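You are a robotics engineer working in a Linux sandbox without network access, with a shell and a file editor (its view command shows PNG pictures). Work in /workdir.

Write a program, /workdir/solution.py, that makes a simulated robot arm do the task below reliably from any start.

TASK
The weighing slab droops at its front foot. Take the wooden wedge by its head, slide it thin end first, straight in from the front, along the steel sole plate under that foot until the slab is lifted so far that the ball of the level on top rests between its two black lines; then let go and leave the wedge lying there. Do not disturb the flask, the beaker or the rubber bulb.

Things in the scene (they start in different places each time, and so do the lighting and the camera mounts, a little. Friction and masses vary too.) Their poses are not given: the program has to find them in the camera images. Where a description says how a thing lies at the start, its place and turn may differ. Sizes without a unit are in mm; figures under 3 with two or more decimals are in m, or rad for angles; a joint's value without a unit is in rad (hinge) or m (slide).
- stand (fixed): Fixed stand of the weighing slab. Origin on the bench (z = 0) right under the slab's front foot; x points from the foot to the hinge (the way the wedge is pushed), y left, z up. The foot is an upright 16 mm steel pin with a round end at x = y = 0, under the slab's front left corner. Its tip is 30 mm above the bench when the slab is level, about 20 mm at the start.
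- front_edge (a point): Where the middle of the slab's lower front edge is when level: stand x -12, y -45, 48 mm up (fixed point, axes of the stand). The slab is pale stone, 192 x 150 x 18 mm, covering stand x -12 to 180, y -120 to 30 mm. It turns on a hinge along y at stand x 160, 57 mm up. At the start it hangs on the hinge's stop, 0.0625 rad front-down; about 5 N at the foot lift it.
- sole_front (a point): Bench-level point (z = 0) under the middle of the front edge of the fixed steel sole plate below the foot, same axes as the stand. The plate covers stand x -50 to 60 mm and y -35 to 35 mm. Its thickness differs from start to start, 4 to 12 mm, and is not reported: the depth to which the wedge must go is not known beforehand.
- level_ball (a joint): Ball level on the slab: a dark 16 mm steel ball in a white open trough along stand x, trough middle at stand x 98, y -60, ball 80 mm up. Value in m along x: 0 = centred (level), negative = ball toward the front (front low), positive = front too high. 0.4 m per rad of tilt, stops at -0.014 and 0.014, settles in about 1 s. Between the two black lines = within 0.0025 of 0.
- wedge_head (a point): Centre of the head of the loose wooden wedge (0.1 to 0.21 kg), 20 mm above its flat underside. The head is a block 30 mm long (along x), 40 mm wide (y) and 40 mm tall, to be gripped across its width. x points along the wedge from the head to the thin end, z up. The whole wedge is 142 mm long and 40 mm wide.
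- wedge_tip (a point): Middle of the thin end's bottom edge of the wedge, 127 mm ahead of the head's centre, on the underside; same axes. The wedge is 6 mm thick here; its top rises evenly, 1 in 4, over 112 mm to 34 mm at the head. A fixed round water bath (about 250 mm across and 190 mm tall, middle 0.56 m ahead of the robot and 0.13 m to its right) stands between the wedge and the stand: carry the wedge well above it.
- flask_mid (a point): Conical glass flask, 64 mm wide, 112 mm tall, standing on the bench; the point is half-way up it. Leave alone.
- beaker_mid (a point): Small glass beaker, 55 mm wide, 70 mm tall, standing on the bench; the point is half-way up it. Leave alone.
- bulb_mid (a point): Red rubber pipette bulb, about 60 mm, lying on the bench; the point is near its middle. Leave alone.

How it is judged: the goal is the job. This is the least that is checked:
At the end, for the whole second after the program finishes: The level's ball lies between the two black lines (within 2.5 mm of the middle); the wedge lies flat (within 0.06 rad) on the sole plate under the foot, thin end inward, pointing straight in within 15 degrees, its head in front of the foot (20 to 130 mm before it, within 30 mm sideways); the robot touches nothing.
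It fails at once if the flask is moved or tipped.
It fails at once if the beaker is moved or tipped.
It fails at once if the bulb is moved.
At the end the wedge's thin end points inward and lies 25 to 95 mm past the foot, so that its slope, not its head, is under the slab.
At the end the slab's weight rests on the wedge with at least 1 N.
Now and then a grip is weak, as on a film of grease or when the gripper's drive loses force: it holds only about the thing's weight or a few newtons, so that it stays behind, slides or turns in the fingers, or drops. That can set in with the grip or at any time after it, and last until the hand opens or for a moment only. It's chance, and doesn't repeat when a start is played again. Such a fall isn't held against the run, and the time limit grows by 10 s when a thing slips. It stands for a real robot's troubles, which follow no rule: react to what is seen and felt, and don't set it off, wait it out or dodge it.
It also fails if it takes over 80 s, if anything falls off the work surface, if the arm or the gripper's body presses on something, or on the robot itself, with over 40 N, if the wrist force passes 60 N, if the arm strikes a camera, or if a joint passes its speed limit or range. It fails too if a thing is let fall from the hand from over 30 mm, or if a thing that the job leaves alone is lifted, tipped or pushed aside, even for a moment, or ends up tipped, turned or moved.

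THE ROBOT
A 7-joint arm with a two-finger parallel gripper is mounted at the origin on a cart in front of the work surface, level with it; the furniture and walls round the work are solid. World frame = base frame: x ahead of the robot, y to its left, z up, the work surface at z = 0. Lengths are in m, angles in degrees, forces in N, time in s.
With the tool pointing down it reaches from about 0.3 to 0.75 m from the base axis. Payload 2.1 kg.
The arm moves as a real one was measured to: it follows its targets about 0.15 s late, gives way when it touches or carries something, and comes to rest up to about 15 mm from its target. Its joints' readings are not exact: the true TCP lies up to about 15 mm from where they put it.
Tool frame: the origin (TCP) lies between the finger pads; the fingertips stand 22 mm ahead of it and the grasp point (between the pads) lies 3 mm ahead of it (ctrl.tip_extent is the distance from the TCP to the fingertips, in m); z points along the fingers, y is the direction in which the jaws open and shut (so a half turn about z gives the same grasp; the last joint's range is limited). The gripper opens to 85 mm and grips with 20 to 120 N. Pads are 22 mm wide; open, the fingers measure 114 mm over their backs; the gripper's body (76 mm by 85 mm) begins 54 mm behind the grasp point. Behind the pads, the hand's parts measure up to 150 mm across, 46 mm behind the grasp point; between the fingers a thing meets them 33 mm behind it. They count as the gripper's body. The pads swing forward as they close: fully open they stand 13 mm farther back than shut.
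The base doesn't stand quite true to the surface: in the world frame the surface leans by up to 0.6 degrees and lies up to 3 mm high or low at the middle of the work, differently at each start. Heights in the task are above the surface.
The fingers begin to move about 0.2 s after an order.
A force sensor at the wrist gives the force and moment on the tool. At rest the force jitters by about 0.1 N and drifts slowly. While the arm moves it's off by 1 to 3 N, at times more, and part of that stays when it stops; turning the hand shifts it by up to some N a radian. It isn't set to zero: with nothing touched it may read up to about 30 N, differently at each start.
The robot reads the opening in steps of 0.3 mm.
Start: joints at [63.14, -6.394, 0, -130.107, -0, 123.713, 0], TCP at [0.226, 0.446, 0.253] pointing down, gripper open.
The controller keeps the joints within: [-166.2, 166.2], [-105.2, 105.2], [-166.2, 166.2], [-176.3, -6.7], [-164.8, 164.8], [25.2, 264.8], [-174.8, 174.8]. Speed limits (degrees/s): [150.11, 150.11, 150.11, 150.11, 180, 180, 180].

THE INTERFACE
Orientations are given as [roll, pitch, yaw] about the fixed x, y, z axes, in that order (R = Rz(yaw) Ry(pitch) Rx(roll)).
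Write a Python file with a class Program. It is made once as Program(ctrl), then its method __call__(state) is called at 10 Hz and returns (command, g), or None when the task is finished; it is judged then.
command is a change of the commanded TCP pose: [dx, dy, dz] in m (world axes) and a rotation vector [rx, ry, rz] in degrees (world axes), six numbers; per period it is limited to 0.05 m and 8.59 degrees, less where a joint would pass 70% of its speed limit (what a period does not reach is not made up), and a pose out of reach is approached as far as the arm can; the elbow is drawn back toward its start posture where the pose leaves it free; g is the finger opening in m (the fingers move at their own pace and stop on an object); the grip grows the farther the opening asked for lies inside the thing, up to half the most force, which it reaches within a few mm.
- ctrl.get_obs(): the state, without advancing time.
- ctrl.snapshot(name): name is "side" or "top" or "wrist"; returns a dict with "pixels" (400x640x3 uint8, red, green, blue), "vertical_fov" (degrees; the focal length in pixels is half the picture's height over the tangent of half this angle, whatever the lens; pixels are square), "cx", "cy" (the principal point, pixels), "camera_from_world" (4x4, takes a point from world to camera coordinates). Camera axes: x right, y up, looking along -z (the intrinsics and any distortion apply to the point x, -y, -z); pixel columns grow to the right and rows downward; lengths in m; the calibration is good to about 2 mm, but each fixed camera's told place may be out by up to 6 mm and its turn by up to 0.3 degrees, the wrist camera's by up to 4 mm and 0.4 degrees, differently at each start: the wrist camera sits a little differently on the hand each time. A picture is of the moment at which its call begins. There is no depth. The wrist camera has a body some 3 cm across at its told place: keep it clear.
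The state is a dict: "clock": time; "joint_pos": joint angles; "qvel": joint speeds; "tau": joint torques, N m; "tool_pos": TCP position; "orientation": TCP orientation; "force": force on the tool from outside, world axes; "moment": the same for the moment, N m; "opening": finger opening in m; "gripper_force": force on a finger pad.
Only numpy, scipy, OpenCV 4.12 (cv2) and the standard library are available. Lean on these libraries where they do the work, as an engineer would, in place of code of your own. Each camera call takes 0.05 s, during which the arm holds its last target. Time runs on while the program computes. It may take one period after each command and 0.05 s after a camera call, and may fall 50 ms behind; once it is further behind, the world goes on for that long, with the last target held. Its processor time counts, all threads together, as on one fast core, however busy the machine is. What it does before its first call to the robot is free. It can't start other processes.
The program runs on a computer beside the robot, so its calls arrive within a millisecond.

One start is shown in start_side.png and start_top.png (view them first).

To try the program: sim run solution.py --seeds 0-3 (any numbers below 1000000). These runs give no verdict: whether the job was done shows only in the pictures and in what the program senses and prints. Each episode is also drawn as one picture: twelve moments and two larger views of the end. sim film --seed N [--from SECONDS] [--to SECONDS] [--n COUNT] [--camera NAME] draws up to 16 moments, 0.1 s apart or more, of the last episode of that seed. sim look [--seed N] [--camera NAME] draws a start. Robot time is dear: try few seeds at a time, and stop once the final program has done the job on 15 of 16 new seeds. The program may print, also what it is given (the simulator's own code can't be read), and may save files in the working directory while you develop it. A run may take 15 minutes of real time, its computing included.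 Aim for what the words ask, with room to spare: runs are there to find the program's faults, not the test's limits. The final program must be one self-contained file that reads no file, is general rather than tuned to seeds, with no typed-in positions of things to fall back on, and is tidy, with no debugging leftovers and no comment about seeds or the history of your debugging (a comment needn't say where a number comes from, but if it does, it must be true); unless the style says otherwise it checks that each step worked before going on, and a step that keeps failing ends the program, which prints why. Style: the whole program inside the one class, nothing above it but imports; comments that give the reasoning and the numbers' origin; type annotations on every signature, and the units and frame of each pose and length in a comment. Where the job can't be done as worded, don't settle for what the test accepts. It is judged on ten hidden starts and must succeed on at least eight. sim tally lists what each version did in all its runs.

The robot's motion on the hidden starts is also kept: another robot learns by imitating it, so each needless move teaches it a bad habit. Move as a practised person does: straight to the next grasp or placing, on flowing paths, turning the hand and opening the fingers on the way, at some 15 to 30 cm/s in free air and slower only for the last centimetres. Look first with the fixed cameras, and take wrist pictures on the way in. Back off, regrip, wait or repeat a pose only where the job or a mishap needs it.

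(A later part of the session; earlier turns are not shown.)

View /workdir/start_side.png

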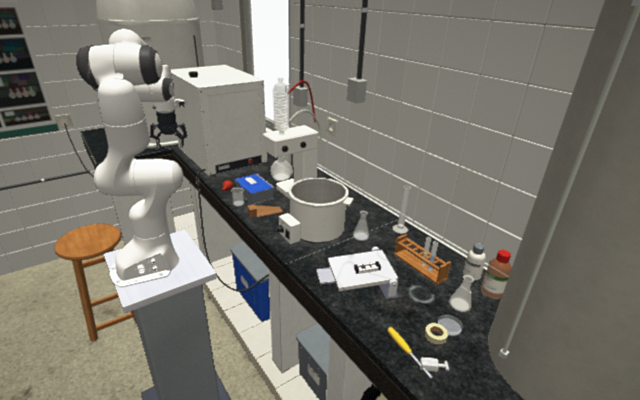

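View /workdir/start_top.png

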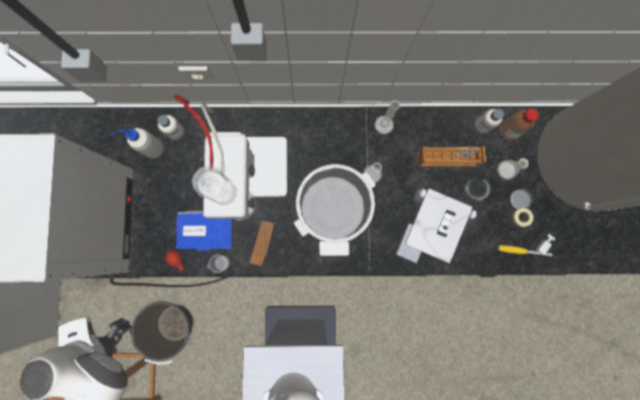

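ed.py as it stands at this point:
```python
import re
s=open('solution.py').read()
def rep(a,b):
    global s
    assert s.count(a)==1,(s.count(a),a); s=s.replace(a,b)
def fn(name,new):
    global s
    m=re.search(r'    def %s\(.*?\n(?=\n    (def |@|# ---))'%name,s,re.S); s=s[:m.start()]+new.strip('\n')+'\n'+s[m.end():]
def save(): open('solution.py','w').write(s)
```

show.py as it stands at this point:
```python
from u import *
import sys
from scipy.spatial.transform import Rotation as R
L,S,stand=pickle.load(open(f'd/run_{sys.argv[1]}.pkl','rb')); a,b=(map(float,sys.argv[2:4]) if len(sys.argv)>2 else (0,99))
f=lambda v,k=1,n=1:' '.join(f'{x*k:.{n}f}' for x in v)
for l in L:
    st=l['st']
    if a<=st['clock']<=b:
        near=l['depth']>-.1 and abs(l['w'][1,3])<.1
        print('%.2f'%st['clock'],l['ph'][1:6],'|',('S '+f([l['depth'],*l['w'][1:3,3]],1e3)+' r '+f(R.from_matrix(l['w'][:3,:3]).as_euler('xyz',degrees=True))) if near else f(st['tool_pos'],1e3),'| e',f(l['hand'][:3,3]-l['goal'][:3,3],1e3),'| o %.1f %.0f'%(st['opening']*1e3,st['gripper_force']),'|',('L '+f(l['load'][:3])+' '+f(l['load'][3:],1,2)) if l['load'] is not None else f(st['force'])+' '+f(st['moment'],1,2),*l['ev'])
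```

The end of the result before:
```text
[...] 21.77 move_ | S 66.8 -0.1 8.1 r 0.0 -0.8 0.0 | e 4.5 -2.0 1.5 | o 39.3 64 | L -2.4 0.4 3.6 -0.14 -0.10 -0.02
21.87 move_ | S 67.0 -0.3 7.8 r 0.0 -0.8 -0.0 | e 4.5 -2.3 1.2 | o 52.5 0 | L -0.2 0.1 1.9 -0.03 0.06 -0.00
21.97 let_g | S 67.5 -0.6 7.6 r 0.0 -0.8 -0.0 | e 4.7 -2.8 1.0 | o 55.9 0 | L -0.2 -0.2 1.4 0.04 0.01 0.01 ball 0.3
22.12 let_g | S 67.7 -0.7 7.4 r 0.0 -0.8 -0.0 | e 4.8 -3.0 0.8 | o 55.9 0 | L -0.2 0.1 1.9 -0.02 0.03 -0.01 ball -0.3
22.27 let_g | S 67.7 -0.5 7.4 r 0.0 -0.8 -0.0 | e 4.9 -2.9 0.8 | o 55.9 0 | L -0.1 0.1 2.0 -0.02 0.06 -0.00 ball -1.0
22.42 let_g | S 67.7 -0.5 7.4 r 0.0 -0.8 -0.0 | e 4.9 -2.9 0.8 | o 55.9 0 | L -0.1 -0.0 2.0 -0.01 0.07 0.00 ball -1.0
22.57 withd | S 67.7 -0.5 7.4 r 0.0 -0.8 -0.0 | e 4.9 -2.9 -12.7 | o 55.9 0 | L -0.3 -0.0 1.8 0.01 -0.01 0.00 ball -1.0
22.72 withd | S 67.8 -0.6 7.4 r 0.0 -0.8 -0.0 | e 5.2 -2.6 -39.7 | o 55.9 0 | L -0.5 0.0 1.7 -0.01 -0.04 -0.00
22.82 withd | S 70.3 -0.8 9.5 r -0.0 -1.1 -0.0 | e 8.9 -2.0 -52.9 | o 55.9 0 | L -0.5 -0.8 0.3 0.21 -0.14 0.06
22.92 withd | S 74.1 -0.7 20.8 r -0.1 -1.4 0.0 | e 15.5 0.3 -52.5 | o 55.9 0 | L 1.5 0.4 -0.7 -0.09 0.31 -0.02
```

```bash
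cd /workdir; python - <<'E'
import ed
from ed import *
a=ed.s.index("        # Only under the foot's load does"); b=ed.s.index("        step = rate * self._period()")
ed.s=ed.s[:a]+'''        tilt = turn[:2]
        if depth > 0 and abs(load[0]) > 2.5:
            # Under the foot's load the moments tell roll and pitch better than the joints do, past their noise.
            noise = np.array([.05, .08])  # N m
            tilt = .1 * (load[3:5] - np.clip(load[3:5], -noise, noise))
        # Joint friction tips the hand up by about 0.025 rad as the slide starts: lead against it.
        tilt = np.clip(tilt, -.025, .025) + [0, .7 * speed * (depth < -.015)]
        lift = np.clip(.0012 * (load[2] - press), -.008, .008)
        rate = np.r_[speed, 1.2 * (shift[1] + pivot * turn[2]), lift, tilt, 1.2 * turn[2]]  # m/s and rad/s
'''+ed.s[b:]
save()
E
cat solution.py harness.txt > devroll.py; cat >> devroll.py <<'E'
    first=True
    def _pick(s,u):
        if not s.first: return (yield from super()._pick(u))
        s.first=False; s.jaws=0
        yield from s._reach(s._pose((0,.012,.037))@s.GRASP)
        p=s.goal[:3,3]-[0,0,.009]; s.trimming=False
        for _ in s._travel([p,p],s._nudged(s.goal,np.r_[.06*s.lying[:2,1],-.02,0,0,0]),top_speed=.04): yield
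        yield from s._rise(.18)
        return False
E
sim run devroll.py --seeds 29; python show.py 379578 3 28 | cut -c1-160 | awk 'NR%2==0'
```

```text
seed 29: ran (31.14 s, 0.59 s of it while the program computed)
  peaks (forces smoothed over 0.04 s; joint_speed as a share of its limit): {'wrist_N': 41.01, 'joint_speed': 0.47}
  printed:
    A finger struck something.
    release t=20.7 depth 68 head [-59.  -0.   8.] [-0.8 -0.2 -0. ] droop -0.6 lane [0. 0. 0.]
    The ball rests +1.7 mm from the middle: gripping again.
    release t=26.3 depth 66 head [-61.   0.   8.] [-1.  -0.3  0.6] droop -1.1 lane [0. 0. 0.]
    Done: the ball rests +0.5 mm from the middle.
    end t=28.0
    TRUTH ball 0.1 (line gap 23.5)
    log 379578
seed 29 drawn, picture: /workdir/pics/film_26_29.png
1 run
3.17 pick | 423.4 69.7 64.6 | e -1.5 -2.5 4.0 | o 0.0 0 | -2.8 2.8 -1.3 -0.01 -0.01 0.08
3.37 pick | 424.0 70.5 63.8 | e 2.2 -8.0 5.4 | o 0.0 11 | -9.8 -0.0 19.8 -0.84 1.91 0.08
3.57 pick | 424.4 72.6 63.9 | e 5.9 -13.0 7.0 | o 0.0 3 | -3.7 -0.1 5.4 -0.72 0.17 0.04
3.77 pick | 423.8 80.4 63.7 | e 8.7 -12.3 8.3 | o 0.0 5 | -3.7 0.6 8.0 -0.82 0.07 0.05
3.97 pick | 423.2 86.9 63.6 | e 11.5 -12.9 9.6 | o 0.0 7 | -3.5 -1.2 11.4 -1.12 0.08 0.02
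4.17 pick | 422.3 94.1 63.5 | e 14.0 -12.7 10.9 | o 0.0 8 | -2.7 -1.5 14.5 -1.27 -0.05 0.01
4.37 pick | 421.1 102.0 63.3 | e 16.2 -12.0 12.2 | o 0.0 9 | -2.7 -1.5 16.4 -1.29 -0.18 0.01
4.57 pick | 419.6 110.4 63.2 | e 18.0 -10.7 13.5 | o 0.0 9 | -2.0 -1.3 17.7 -1.07 -0.39 -0.00
4.77 pick | 417.7 117.9 63.1 | e 18.7 -8.5 14.5 | o 0.0 10 | -1.3 -1.9 18.6 -1.14 -0.57 -0.01
4.97 rise | 415.8 124.6 63.1 | e 16.8 -1.8 -3.6 | o 0.0 10 | -0.9 -0.8 18.2 -1.04 -0.72 -0.01
5.17 rise | 414.2 127.3 63.6 | e 15.1 0.9 -43.8 | o 0.0 1 | -1.7 2.9 0.6 -0.13 -0.30 0.07
5.37 rise | 408.8 129.7 79.1 | e 9.8 3.3 -63.9 | o 0.0 0 | -3.9 3.6 -3.1 -0.04 0.04 0.08
5.57 rise | 406.4 129.3 126.9 | e 7.4 2.9 -39.8 | o 0.0 0 | -2.3 3.0 -0.5 -0.05 0.02 0.07
5.77 rise | 401.9 128.1 160.5 | e 2.9 1.7 -17.7 | o 0.0 0 | -2.7 2.1 0.5 -0.07 0.05 0.07
5.97 move_ | 401.6 128.5 172.3 | e 2.6 2.1 -7.7 | o 0.0 0 | -2.9 3.2 -0.7 -0.07 0.05 0.08
6.17 move_ | 403.4 128.7 175.5 | e 4.4 2.3 -4.5 | o 0.0 0 | -3.1 2.9 -1.1 -0.06 0.02 0.07
6.37 move_ | 403.4 128.5 175.6 | e 4.4 2.1 -4.4 | o 28.1 0 | -3.2 2.8 -0.9 -0.06 0.04 0.07
6.57 rise | 403.5 128.3 175.6 | e 0.0 0.0 -4.4 | o 55.6 0 | -3.4 2.9 -1.0 -0.06 0.02 0.06
6.77 find_ | 403.1 128.2 176.5 | e -0.3 -0.1 -3.5 | o 55.9 0 | -3.4 2.9 -1.6 -0.07 0.04 0.08
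6.97 find_ | 402.9 129.0 180.1 | e -0.6 0.6 0.1 | o 65.8 0 | -3.1 3.1 -0.9 -0.05 0.02 0.07
7.17 reach | 403.0 128.6 180.6 | e -1.6 0.6 6.4 | o 66.1 0 | -3.2 2.9 -1.3 -0.05 0.02 0.06 fit1 [421.3 116.7   3.7] [ 0.  12.8] 0.89 fit1 [425.7  97.2  23.4] [ 
7.61 reach | 403.0 127.0 180.1 | e -14.2 7.6 62.3 | o 66.1 0 | -3.1 3.2 -0.2 -0.02 -0.01 0.08 fit1 [420.9 116.4   3.6] [ 0.  12.9] 0.90
7.91 reach | 404.3 115.0 136.7 | e -16.5 -1.5 72.4 | o 66.1 0 | -3.0 3.2 -1.5 -0.04 -0.06 0.07 fit1 [419.7 116.7   4. ] [ 0.1 12.5] 0.95
8.16 rise | 413.7 111.5 85.0 | e -6.4 -5.2 38.9 | o 66.1 3 | -0.5 1.0 8.8 0.03 -0.20 0.11
8.36 rise | 412.2 111.3 54.9 | e -7.9 -5.3 -21.2 | o 66.1 0 | -4.1 2.0 -2.5 0.03 0.01 0.07
8.56 rise | 419.4 115.0 52.2 | e -0.8 -1.6 -68.1 | o 66.1 0 | -3.8 2.9 -2.8 0.05 -0.08 0.07
8.76 rise | 425.8 117.9 96.0 | e 5.7 1.3 -56.0 | o 66.1 0 | -2.6 1.4 -1.7 0.02 -0.03 0.06
8.96 rise | 421.5 117.4 143.8 | e 1.3 0.8 -27.9 | o 66.1 0 | -2.2 2.2 0.1 -0.01 0.00 0.06
9.16 rise | 418.6 116.7 166.7 | e -1.5 0.1 -12.7 | o 66.1 0 | -3.9 2.6 -0.9 -0.02 0.02 0.07
9.36 move_ | 421.0 117.3 175.6 | e 0.9 0.7 -4.4 | o 66.1 0 | -3.1 2.8 -1.2 -0.00 -0.01 0.06
9.56 move_ | 421.7 117.3 178.1 | e 1.6 0.7 -1.9 | o 66.1 0 | -3.5 2.7 -1.6 -0.00 -0.01 0.07
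9.76 find_ | 421.4 117.2 178.6 | e -0.2 -0.1 -1.4 | o 55.9 0 | -3.3 2.5 -1.5 -0.01 0.00 0.06
9.96 find_ | 421.6 117.2 179.7 | e -0.0 -0.0 -0.3 | o 55.9 0 | -3.2 2.7 -1.4 0.01 -0.01 0.06
10.16 find_ | 421.6 117.1 179.9 | e 0.1 -0.1 -0.1 | o 66.1 0 | -3.3 2.6 -1.3 -0.00 -0.01 0.05
10.52 reach | 421.7 117.0 180.0 | e 0.2 0.1 28.5 | o 66.1 0 | -3.2 2.5 -1.2 0.01 -0.01 0.06 fit1 [421.2 115.6   3. ] [-0.  12.6] 1.00
10.82 reach | 414.9 114.4 164.9 | e -6.3 -1.7 79.4 | o 66.1 0 | -3.8 2.2 -0.1 -0.02 0.01 0.07 fit1 [420.1 115.8   2.9] [-0.  12.6] 0.99
11.12 reach | 411.1 112.2 94.5 | e -9.3 -4.2 48.3 | o 66.1 0 | -3.1 3.3 -2.5 0.01 -0.03 0.07
11.32 reach | 412.2 112.2 57.0 | e -7.8 -4.6 23.1 | o 66.1 0 | -3.1 2.1 -0.7 0.03 -0.07 0.07
11.52 reach | 412.2 113.1 33.4 | e -7.6 -4.0 1.5 | o 66.1 0 | -3.1 1.6 -2.0 0.03 -0.02 0.06
11.72 move_ | 416.6 114.9 30.5 | e -3.3 -2.2 -1.4 | o 66.1 0 | -3.3 2.9 -0.6 0.02 -0.02 0.07
11.92 move_ | 419.4 116.0 31.7 | e -0.5 -1.1 -0.3 | o 52.9 0 | -3.7 2.3 -1.5 0.02 -0.02 0.06
12.12 carry | 420.7 116.6 32.5 | e 0.7 -0.6 -5.7 | o 39.3 60 | -2.8 2.8 -3.4 0.02 -0.02 0.07 fit1 [ 3.1 -0.4 32.5] [ 0.6 -0. ] 0.95 fit1 [ 3.2 -0.5 32.6] [ 0.6 
12.47 carry | 420.8 116.3 32.5 | e 3.2 9.1 -62.7 | o 39.3 60 | -3.5 2.6 -4.2 -0.02 0.12 0.07 fit1 [ 3.2 -0.5 32.6] [ 0.5 -0. ] 0.93
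12.77 carry | 429.6 111.6 74.2 | e 18.0 29.9 -94.5 | o 39.3 60 | -2.4 3.5 -5.3 0.04 0.03 0.06 fit1 [ 3.2 -0.5 32.6] [ 0.5 -0. ] 0.94
13.07 carry | 416.7 82.3 161.1 | e 12.9 34.1 -76.9 | o 39.3 60 | -2.7 2.3 -2.5 -0.04 0.08 0.06 fit1 [ 3.2 -0.4 32.5] [ 0.5 -0. ] 0.95
13.37 carry | 403.4 50.5 231.9 | e 14.5 66.8 -44.3 | o 39.3 60 | -3.7 2.8 -2.2 0.06 0.07 0.07 fit1 [ 3.2 -0.4 32.5] [ 0.5 -0. ] 0.95
13.67 carry | 391.7 -12.1 276.3 | e 20.4 80.0 -2.7 | o 39.3 60 | -4.8 1.4 -1.4 -0.05 0.08 0.03
13.97 carry | 377.4 -89.2 279.4 | e 23.2 84.0 8.2 | o 39.3 60 | -2.7 1.5 -3.1 -0.05 0.04 0.02 fit1 [ 3.3 -0.4 32.6] [ 0.7 -0. ] 0.95
14.27 carry | 353.9 -167.8 275.8 | e 12.1 66.8 52.6 | o 39.3 60 | -2.3 1.1 -3.3 -0.12 0.03 -0.01 fit2 [-6.4 -9.7 39.2] [0.6 0. ] 0.94
14.57 carry | S -63.4 54.2 197.6 r 0.8 0.5 -0.1 | e 2.4 37.7 82.6 | o 39.3 60 | -5.6 1.3 -4.5 -0.08 0.06 -0.01 fit2 [-7.4 -9.3 38.9] [ 0.6 -0.1] 0.93
14.87 carry | S -46.7 20.3 124.2 r -0.7 1.0 -1.1 | e -0.7 22.8 64.5 | o 39.3 60 | -4.2 0.8 -4.0 0.01 0.02 -0.02 fit1 [ 3.1 -0.5 32.6] [ 0.3 -0. ] 0.93
15.17 carry | S -35.8 -1.6 66.0 r -0.5 1.0 -1.1 | e -5.5 4.4 37.3 | o 39.3 60 | -3.4 0.9 -3.8 0.02 -0.02 -0.03 fit2 [-6.4 -6.9 38.4] [ 0.6 -0.2] 0.90
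15.47 carry | S -32.3 -7.7 31.8 r -0.4 0.8 -1.0 | e -5.7 -3.1 9.5 | o 39.3 60 | -3.4 1.0 -3.9 0.04 -0.01 -0.01 fit2 [-6.7 -5.3 37.2] [ 0.6 -0.1] 0.94
15.72 touch | S -30.0 -4.6 20.2 r -0.4 0.7 -0.7 | e -2.1 -2.0 2.9 | o 39.3 60 | L -0.0 0.6 0.5 -0.10 0.06 -0.06
15.92 touch | S -28.6 -2.9 17.6 r -0.1 0.4 -0.5 | e -0.2 -1.5 4.3 | o 39.3 60 | L -0.2 -0.0 0.4 0.03 -0.02 0.01
16.12 touch | S -28.0 -2.3 14.3 r -0.0 0.2 -0.3 | e 0.6 -1.4 5.0 | o 39.3 60 | L -0.4 -0.3 0.2 0.07 -0.06 0.03
16.32 touch | S -27.9 -1.9 10.3 r 0.0 0.2 -0.1 | e 0.9 -1.2 5.0 | o 39.3 60 | L -0.0 -0.2 0.2 0.04 0.03 0.01
16.52 slide | S -26.6 -1.6 7.1 r 0.0 -0.1 -0.0 | e -0.6 0.1 1.5 | o 39.3 60 | L -0.8 0.6 2.7 -0.20 -0.02 -0.07 fit1 [ 3.5 -0.5 32.6] [ 1.3 -0. ] 0.95
16.82 slide | S -24.7 -1.3 6.5 r 0.2 -0.5 -0.1 | e -13.9 10.5 -1.0 | o 39.3 60 | L -0.8 0.1 2.5 -0.10 0.07 -0.03 fit1 [ 3.5 -0.5 32.5] [ 1.3 -0. ] 0.95
17.12 slide | S -5.4 -0.7 8.8 r 0.1 -1.5 0.2 | e -13.5 10.7 1.2 | o 39.3 60 | L -0.2 -0.3 0.1 0.07 -0.01 0.03 fit1 [ 3.1 -0.5 32.6] [ 0.5 -0. ] 0.93
17.42 slide | S 14.2 -0.5 7.9 r 0.0 -0.9 0.3 | e -10.4 8.2 1.2 | o 39.3 60 | L 0.7 -0.1 -0.5 -0.00 0.16 0.01 fit1 [ 3.1 -0.4 32.5] [ 0.6 -0. ] 0.94
17.72 slide | S 28.0 -0.2 7.7 r 0.2 -0.2 0.4 | e -5.0 3.9 1.4 | o 39.3 60 | L -4.7 0.3 3.7 -0.23 0.03 -0.02 ball -14.0
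18.02 slide | S 32.5 0.6 7.9 r 0.4 0.1 0.4 | e -4.9 4.6 1.7 | o 39.3 60 | L -5.3 0.5 4.5 -0.34 -0.05 -0.06 ball -14.0
18.32 slide | S 37.5 1.2 7.9 r 0.4 0.1 0.7 | e -4.3 5.2 1.8 | o 39.3 60 | L -5.4 0.3 4.2 -0.24 -0.12 -0.04 ball -14.0
18.62 slide | S 42.5 1.4 7.9 r 0.1 0.0 0.7 | e -4.7 6.3 1.6 | o 39.3 60 | L -5.4 0.8 5.1 -0.29 -0.04 -0.07 ball -14.0
18.92 slide | S 48.3 1.3 7.8 r -0.3 -0.0 0.5 | e -3.9 6.4 1.5 | o 39.3 60 | L -5.2 0.4 4.8 -0.13 -0.04 -0.02 ball -13.8
19.22 slide | S 53.9 1.0 7.8 r -0.5 -0.0 0.3 | e -3.3 5.9 1.7 | o 39.3 60 | L -5.2 0.7 4.4 -0.14 -0.13 -0.01 ball -11.5
19.52 slide | S 58.9 0.5 7.8 r -0.7 -0.1 0.2 | e -2.0 4.6 1.8 | o 39.3 60 | L -5.0 0.2 4.5 0.15 -0.14 0.04 ball -8.8
19.82 slide | S 62.4 0.2 7.8 r -0.8 -0.2 0.1 | e -1.0 3.7 1.7 | o 39.3 60 | L -5.1 0.3 4.5 0.13 -0.13 0.04 ball -5.8
20.12 slide | S 64.5 0.0 7.8 r -0.7 -0.2 0.1 | e -0.7 3.0 1.5 | o 39.3 60 | L -5.1 0.4 4.7 -0.12 -0.07 -0.01 ball -4.0
20.42 slide | S 66.0 -0.1 7.9 r -0.7 -0.2 0.0 | e -0.9 2.8 1.3 | o 39.3 60 | L -4.9 0.4 4.9 -0.13 -0.04 -0.00 ball -2.3
20.72 move_ | S 67.6 -0.1 7.9 r -0.8 -0.2 -0.0 | e 2.8 -0.2 1.2 | o 39.3 60 | L -4.7 -0.1 4.0 0.12 -0.10 0.03 ball -0.8
20.97 move_ | S 68.4 -0.1 7.8 r -0.8 -0.2 -0.0 | e 3.4 -0.7 1.2 | o 39.3 60 | L -2.1 0.0 3.4 0.10 -0.13 0.03
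21.17 let_g | S 69.2 -0.3 7.4 r -0.8 -0.3 -0.0 | e 4.0 -1.3 0.7 | o 55.9 0 | L 0.0 0.1 1.9 -0.01 0.10 -0.00 ball 1.5
21.47 move_ | S 69.4 -0.3 7.2 r -0.8 -0.2 -0.0 | e -0.0 -0.0 -0.0 | o 55.9 0 | L 0.1 -0.1 1.8 0.03 0.11 0.01 ball 1.7 fit1 [ 410.6 -352.1   11.8] [ -0.3 -36.3] 
21.77 move_ | S 69.5 -0.5 7.2 r -0.9 -0.2 -0.1 | e -0.1 -0.1 -0.0 | o 55.9 0 | L 0.1 -0.0 2.0 0.01 0.13 -0.00
21.97 move_ | S 69.8 -0.3 7.3 r -1.1 -0.2 -0.3 | e 0.3 -0.2 0.1 | o 39.3 61 | L -1.6 0.1 1.9 -0.01 0.09 0.02
22.27 slide | S 67.9 -0.4 8.0 r -1.0 -0.7 -0.3 | e 5.3 -4.2 -0.5 | o 39.3 61 | L -1.5 0.6 6.0 -0.17 0.38 -0.05
22.47 slide | S 67.8 -0.4 8.0 r -0.9 -0.6 -0.3 | e 8.6 -6.9 -1.4 | o 39.3 62 | L -0.6 0.7 7.5 -0.18 0.48 0.06
22.67 slide | S 67.6 -0.3 8.0 r -0.8 -0.6 -0.4 | e 11.9 -9.5 -2.1 | o 39.3 62 | L 1.9 0.8 5.7 -0.17 0.39 0.03
22.87 slide | S 66.0 -0.5 8.0 r -0.7 -0.5 -0.5 | e 13.7 -11.5 -2.6 | o 39.3 61 | L 2.8 0.7 5.3 -0.17 0.36 -0.01
23.07 slide | S 61.1 -0.9 8.0 r -0.6 -0.3 -0.6 | e 12.9 -11.8 -2.9 | o 39.3 61 | L 2.3 0.6 4.6 -0.28 0.09 -0.01
23.32 slide | S 55.3 -1.0 8.0 r -0.6 0.0 -0.4 | e 5.8 -6.5 -2.8 | o 39.3 61 | L 1.9 -0.1 3.2 -0.16 -0.21 0.02 ball -2.8
23.62 slide | S 54.5 -0.9 8.0 r -0.5 0.1 -0.5 | e 1.7 -3.5 -2.9 | o 39.3 61 | L -0.3 -0.2 4.6 -0.24 -0.12 0.04 fit1 [ 1.6 -0.3 31.8] [ 1.9 -0. ] 0.92
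23.92 slide | S 54.5 -0.8 8.1 r -0.5 0.1 -0.5 | e -1.7 -1.1 -3.1 | o 39.3 61 | L -1.1 -0.5 4.9 -0.21 -0.10 0.05 ball -6.5
24.22 slide | S 54.7 -0.7 8.2 r -0.4 0.1 -0.6 | e -5.2 1.2 -2.8 | o 39.3 60 | L -2.8 -0.8 3.1 -0.16 -0.27 0.03 fit1 [ 1.6 -0.3 31.8] [ 1.9 -0. ] 0.92
24.52 slide | S 54.8 -0.7 8.9 r -0.4 0.2 -0.5 | e -8.6 3.3 -1.0 | o 39.3 60 | L -3.5 -1.2 1.6 -0.18 -0.26 -0.05 ball -6.8
24.82 slide | S 56.9 0.1 8.6 r -0.5 0.2 -0.1 | e -9.3 4.8 -0.1 | o 39.3 60 | L -4.2 -1.0 1.9 -0.08 -0.29 -0.00 fit1 [ 1.6 -0.3 31.8] [ 1.8 -0. ] 0.92
25.12 slide | S 60.3 1.1 8.3 r -0.5 0.0 0.1 | e -7.4 5.0 0.3 | o 39.3 60 | L -4.5 -0.3 3.1 -0.12 -0.23 -0.01 ball -5.2
25.42 slide | S 61.9 1.1 8.2 r -0.6 -0.1 0.3 | e -7.3 5.2 0.5 | o 39.3 60 | L -4.6 0.2 3.5 -0.17 -0.16 -0.03 ball -4.2
25.72 slide | S 63.1 0.8 8.2 r -0.8 -0.1 0.6 | e -7.8 5.6 0.6 | o 39.3 61 | L -4.9 0.3 4.0 -0.16 -0.11 -0.03 ball -3.5
26.02 slide | S 64.7 0.5 8.1 r -0.9 -0.2 0.7 | e -7.8 5.4 0.5 | o 39.3 61 | L -4.7 0.2 4.3 -0.12 -0.04 -0.01 ball -2.5
26.32 move_ | S 66.5 0.4 8.1 r -1.0 -0.3 0.6 | e -3.9 2.4 0.5 | o 39.3 61 | L -4.8 0.6 4.1 -0.16 -0.05 -0.01 ball -1.2
26.57 move_ | S 67.4 0.4 8.1 r -1.0 -0.4 0.5 | e -3.2 1.8 0.5 | o 39.3 61 | L -1.6 0.6 2.5 -0.10 -0.10 -0.00
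26.77 let_g | S 68.3 0.4 7.9 r -1.0 -0.4 0.4 | e -2.5 1.2 0.2 | o 55.9 0 | L 0.2 0.1 2.0 -0.01 0.12 -0.01 ball 0.5
27.07 withd | S 68.6 0.4 7.8 r -1.0 -0.4 0.4 | e -2.4 1.1 -13.3 | o 55.9 0 | L -0.0 0.4 2.0 -0.07 0.08 -0.01 ball 0.5
27.32 withd | S 71.2 0.3 9.9 r -1.1 -0.7 0.5 | e 1.6 2.2 -53.4 | o 55.9 0 | L -0.3 0.6 0.6 -0.16 -0.04 -0.03
27.52 withd | S 77.3 0.1 43.0 r -1.0 -1.4 0.4 | e 13.8 8.6 -37.5 | o 55.9 0 | L 0.4 0.8 1.7 -0.15 0.13 -0.04
27.72 withd | S 75.4 -9.8 79.6 r -1.1 -1.5 -0.5 | e 10.8 8.3 -7.2 | o 55.9 0 | L 0.2 0.6 3.9 -0.15 0.28 -0.03
27.92 withd | S 74.0 -21.7 84.2 r -1.2 -1.4 -1.4 | e 2.8 0.5 -3.3 | o 55.9 0 | L 0.5 0.3 2.2 -0.09 0.22 -0.01
```

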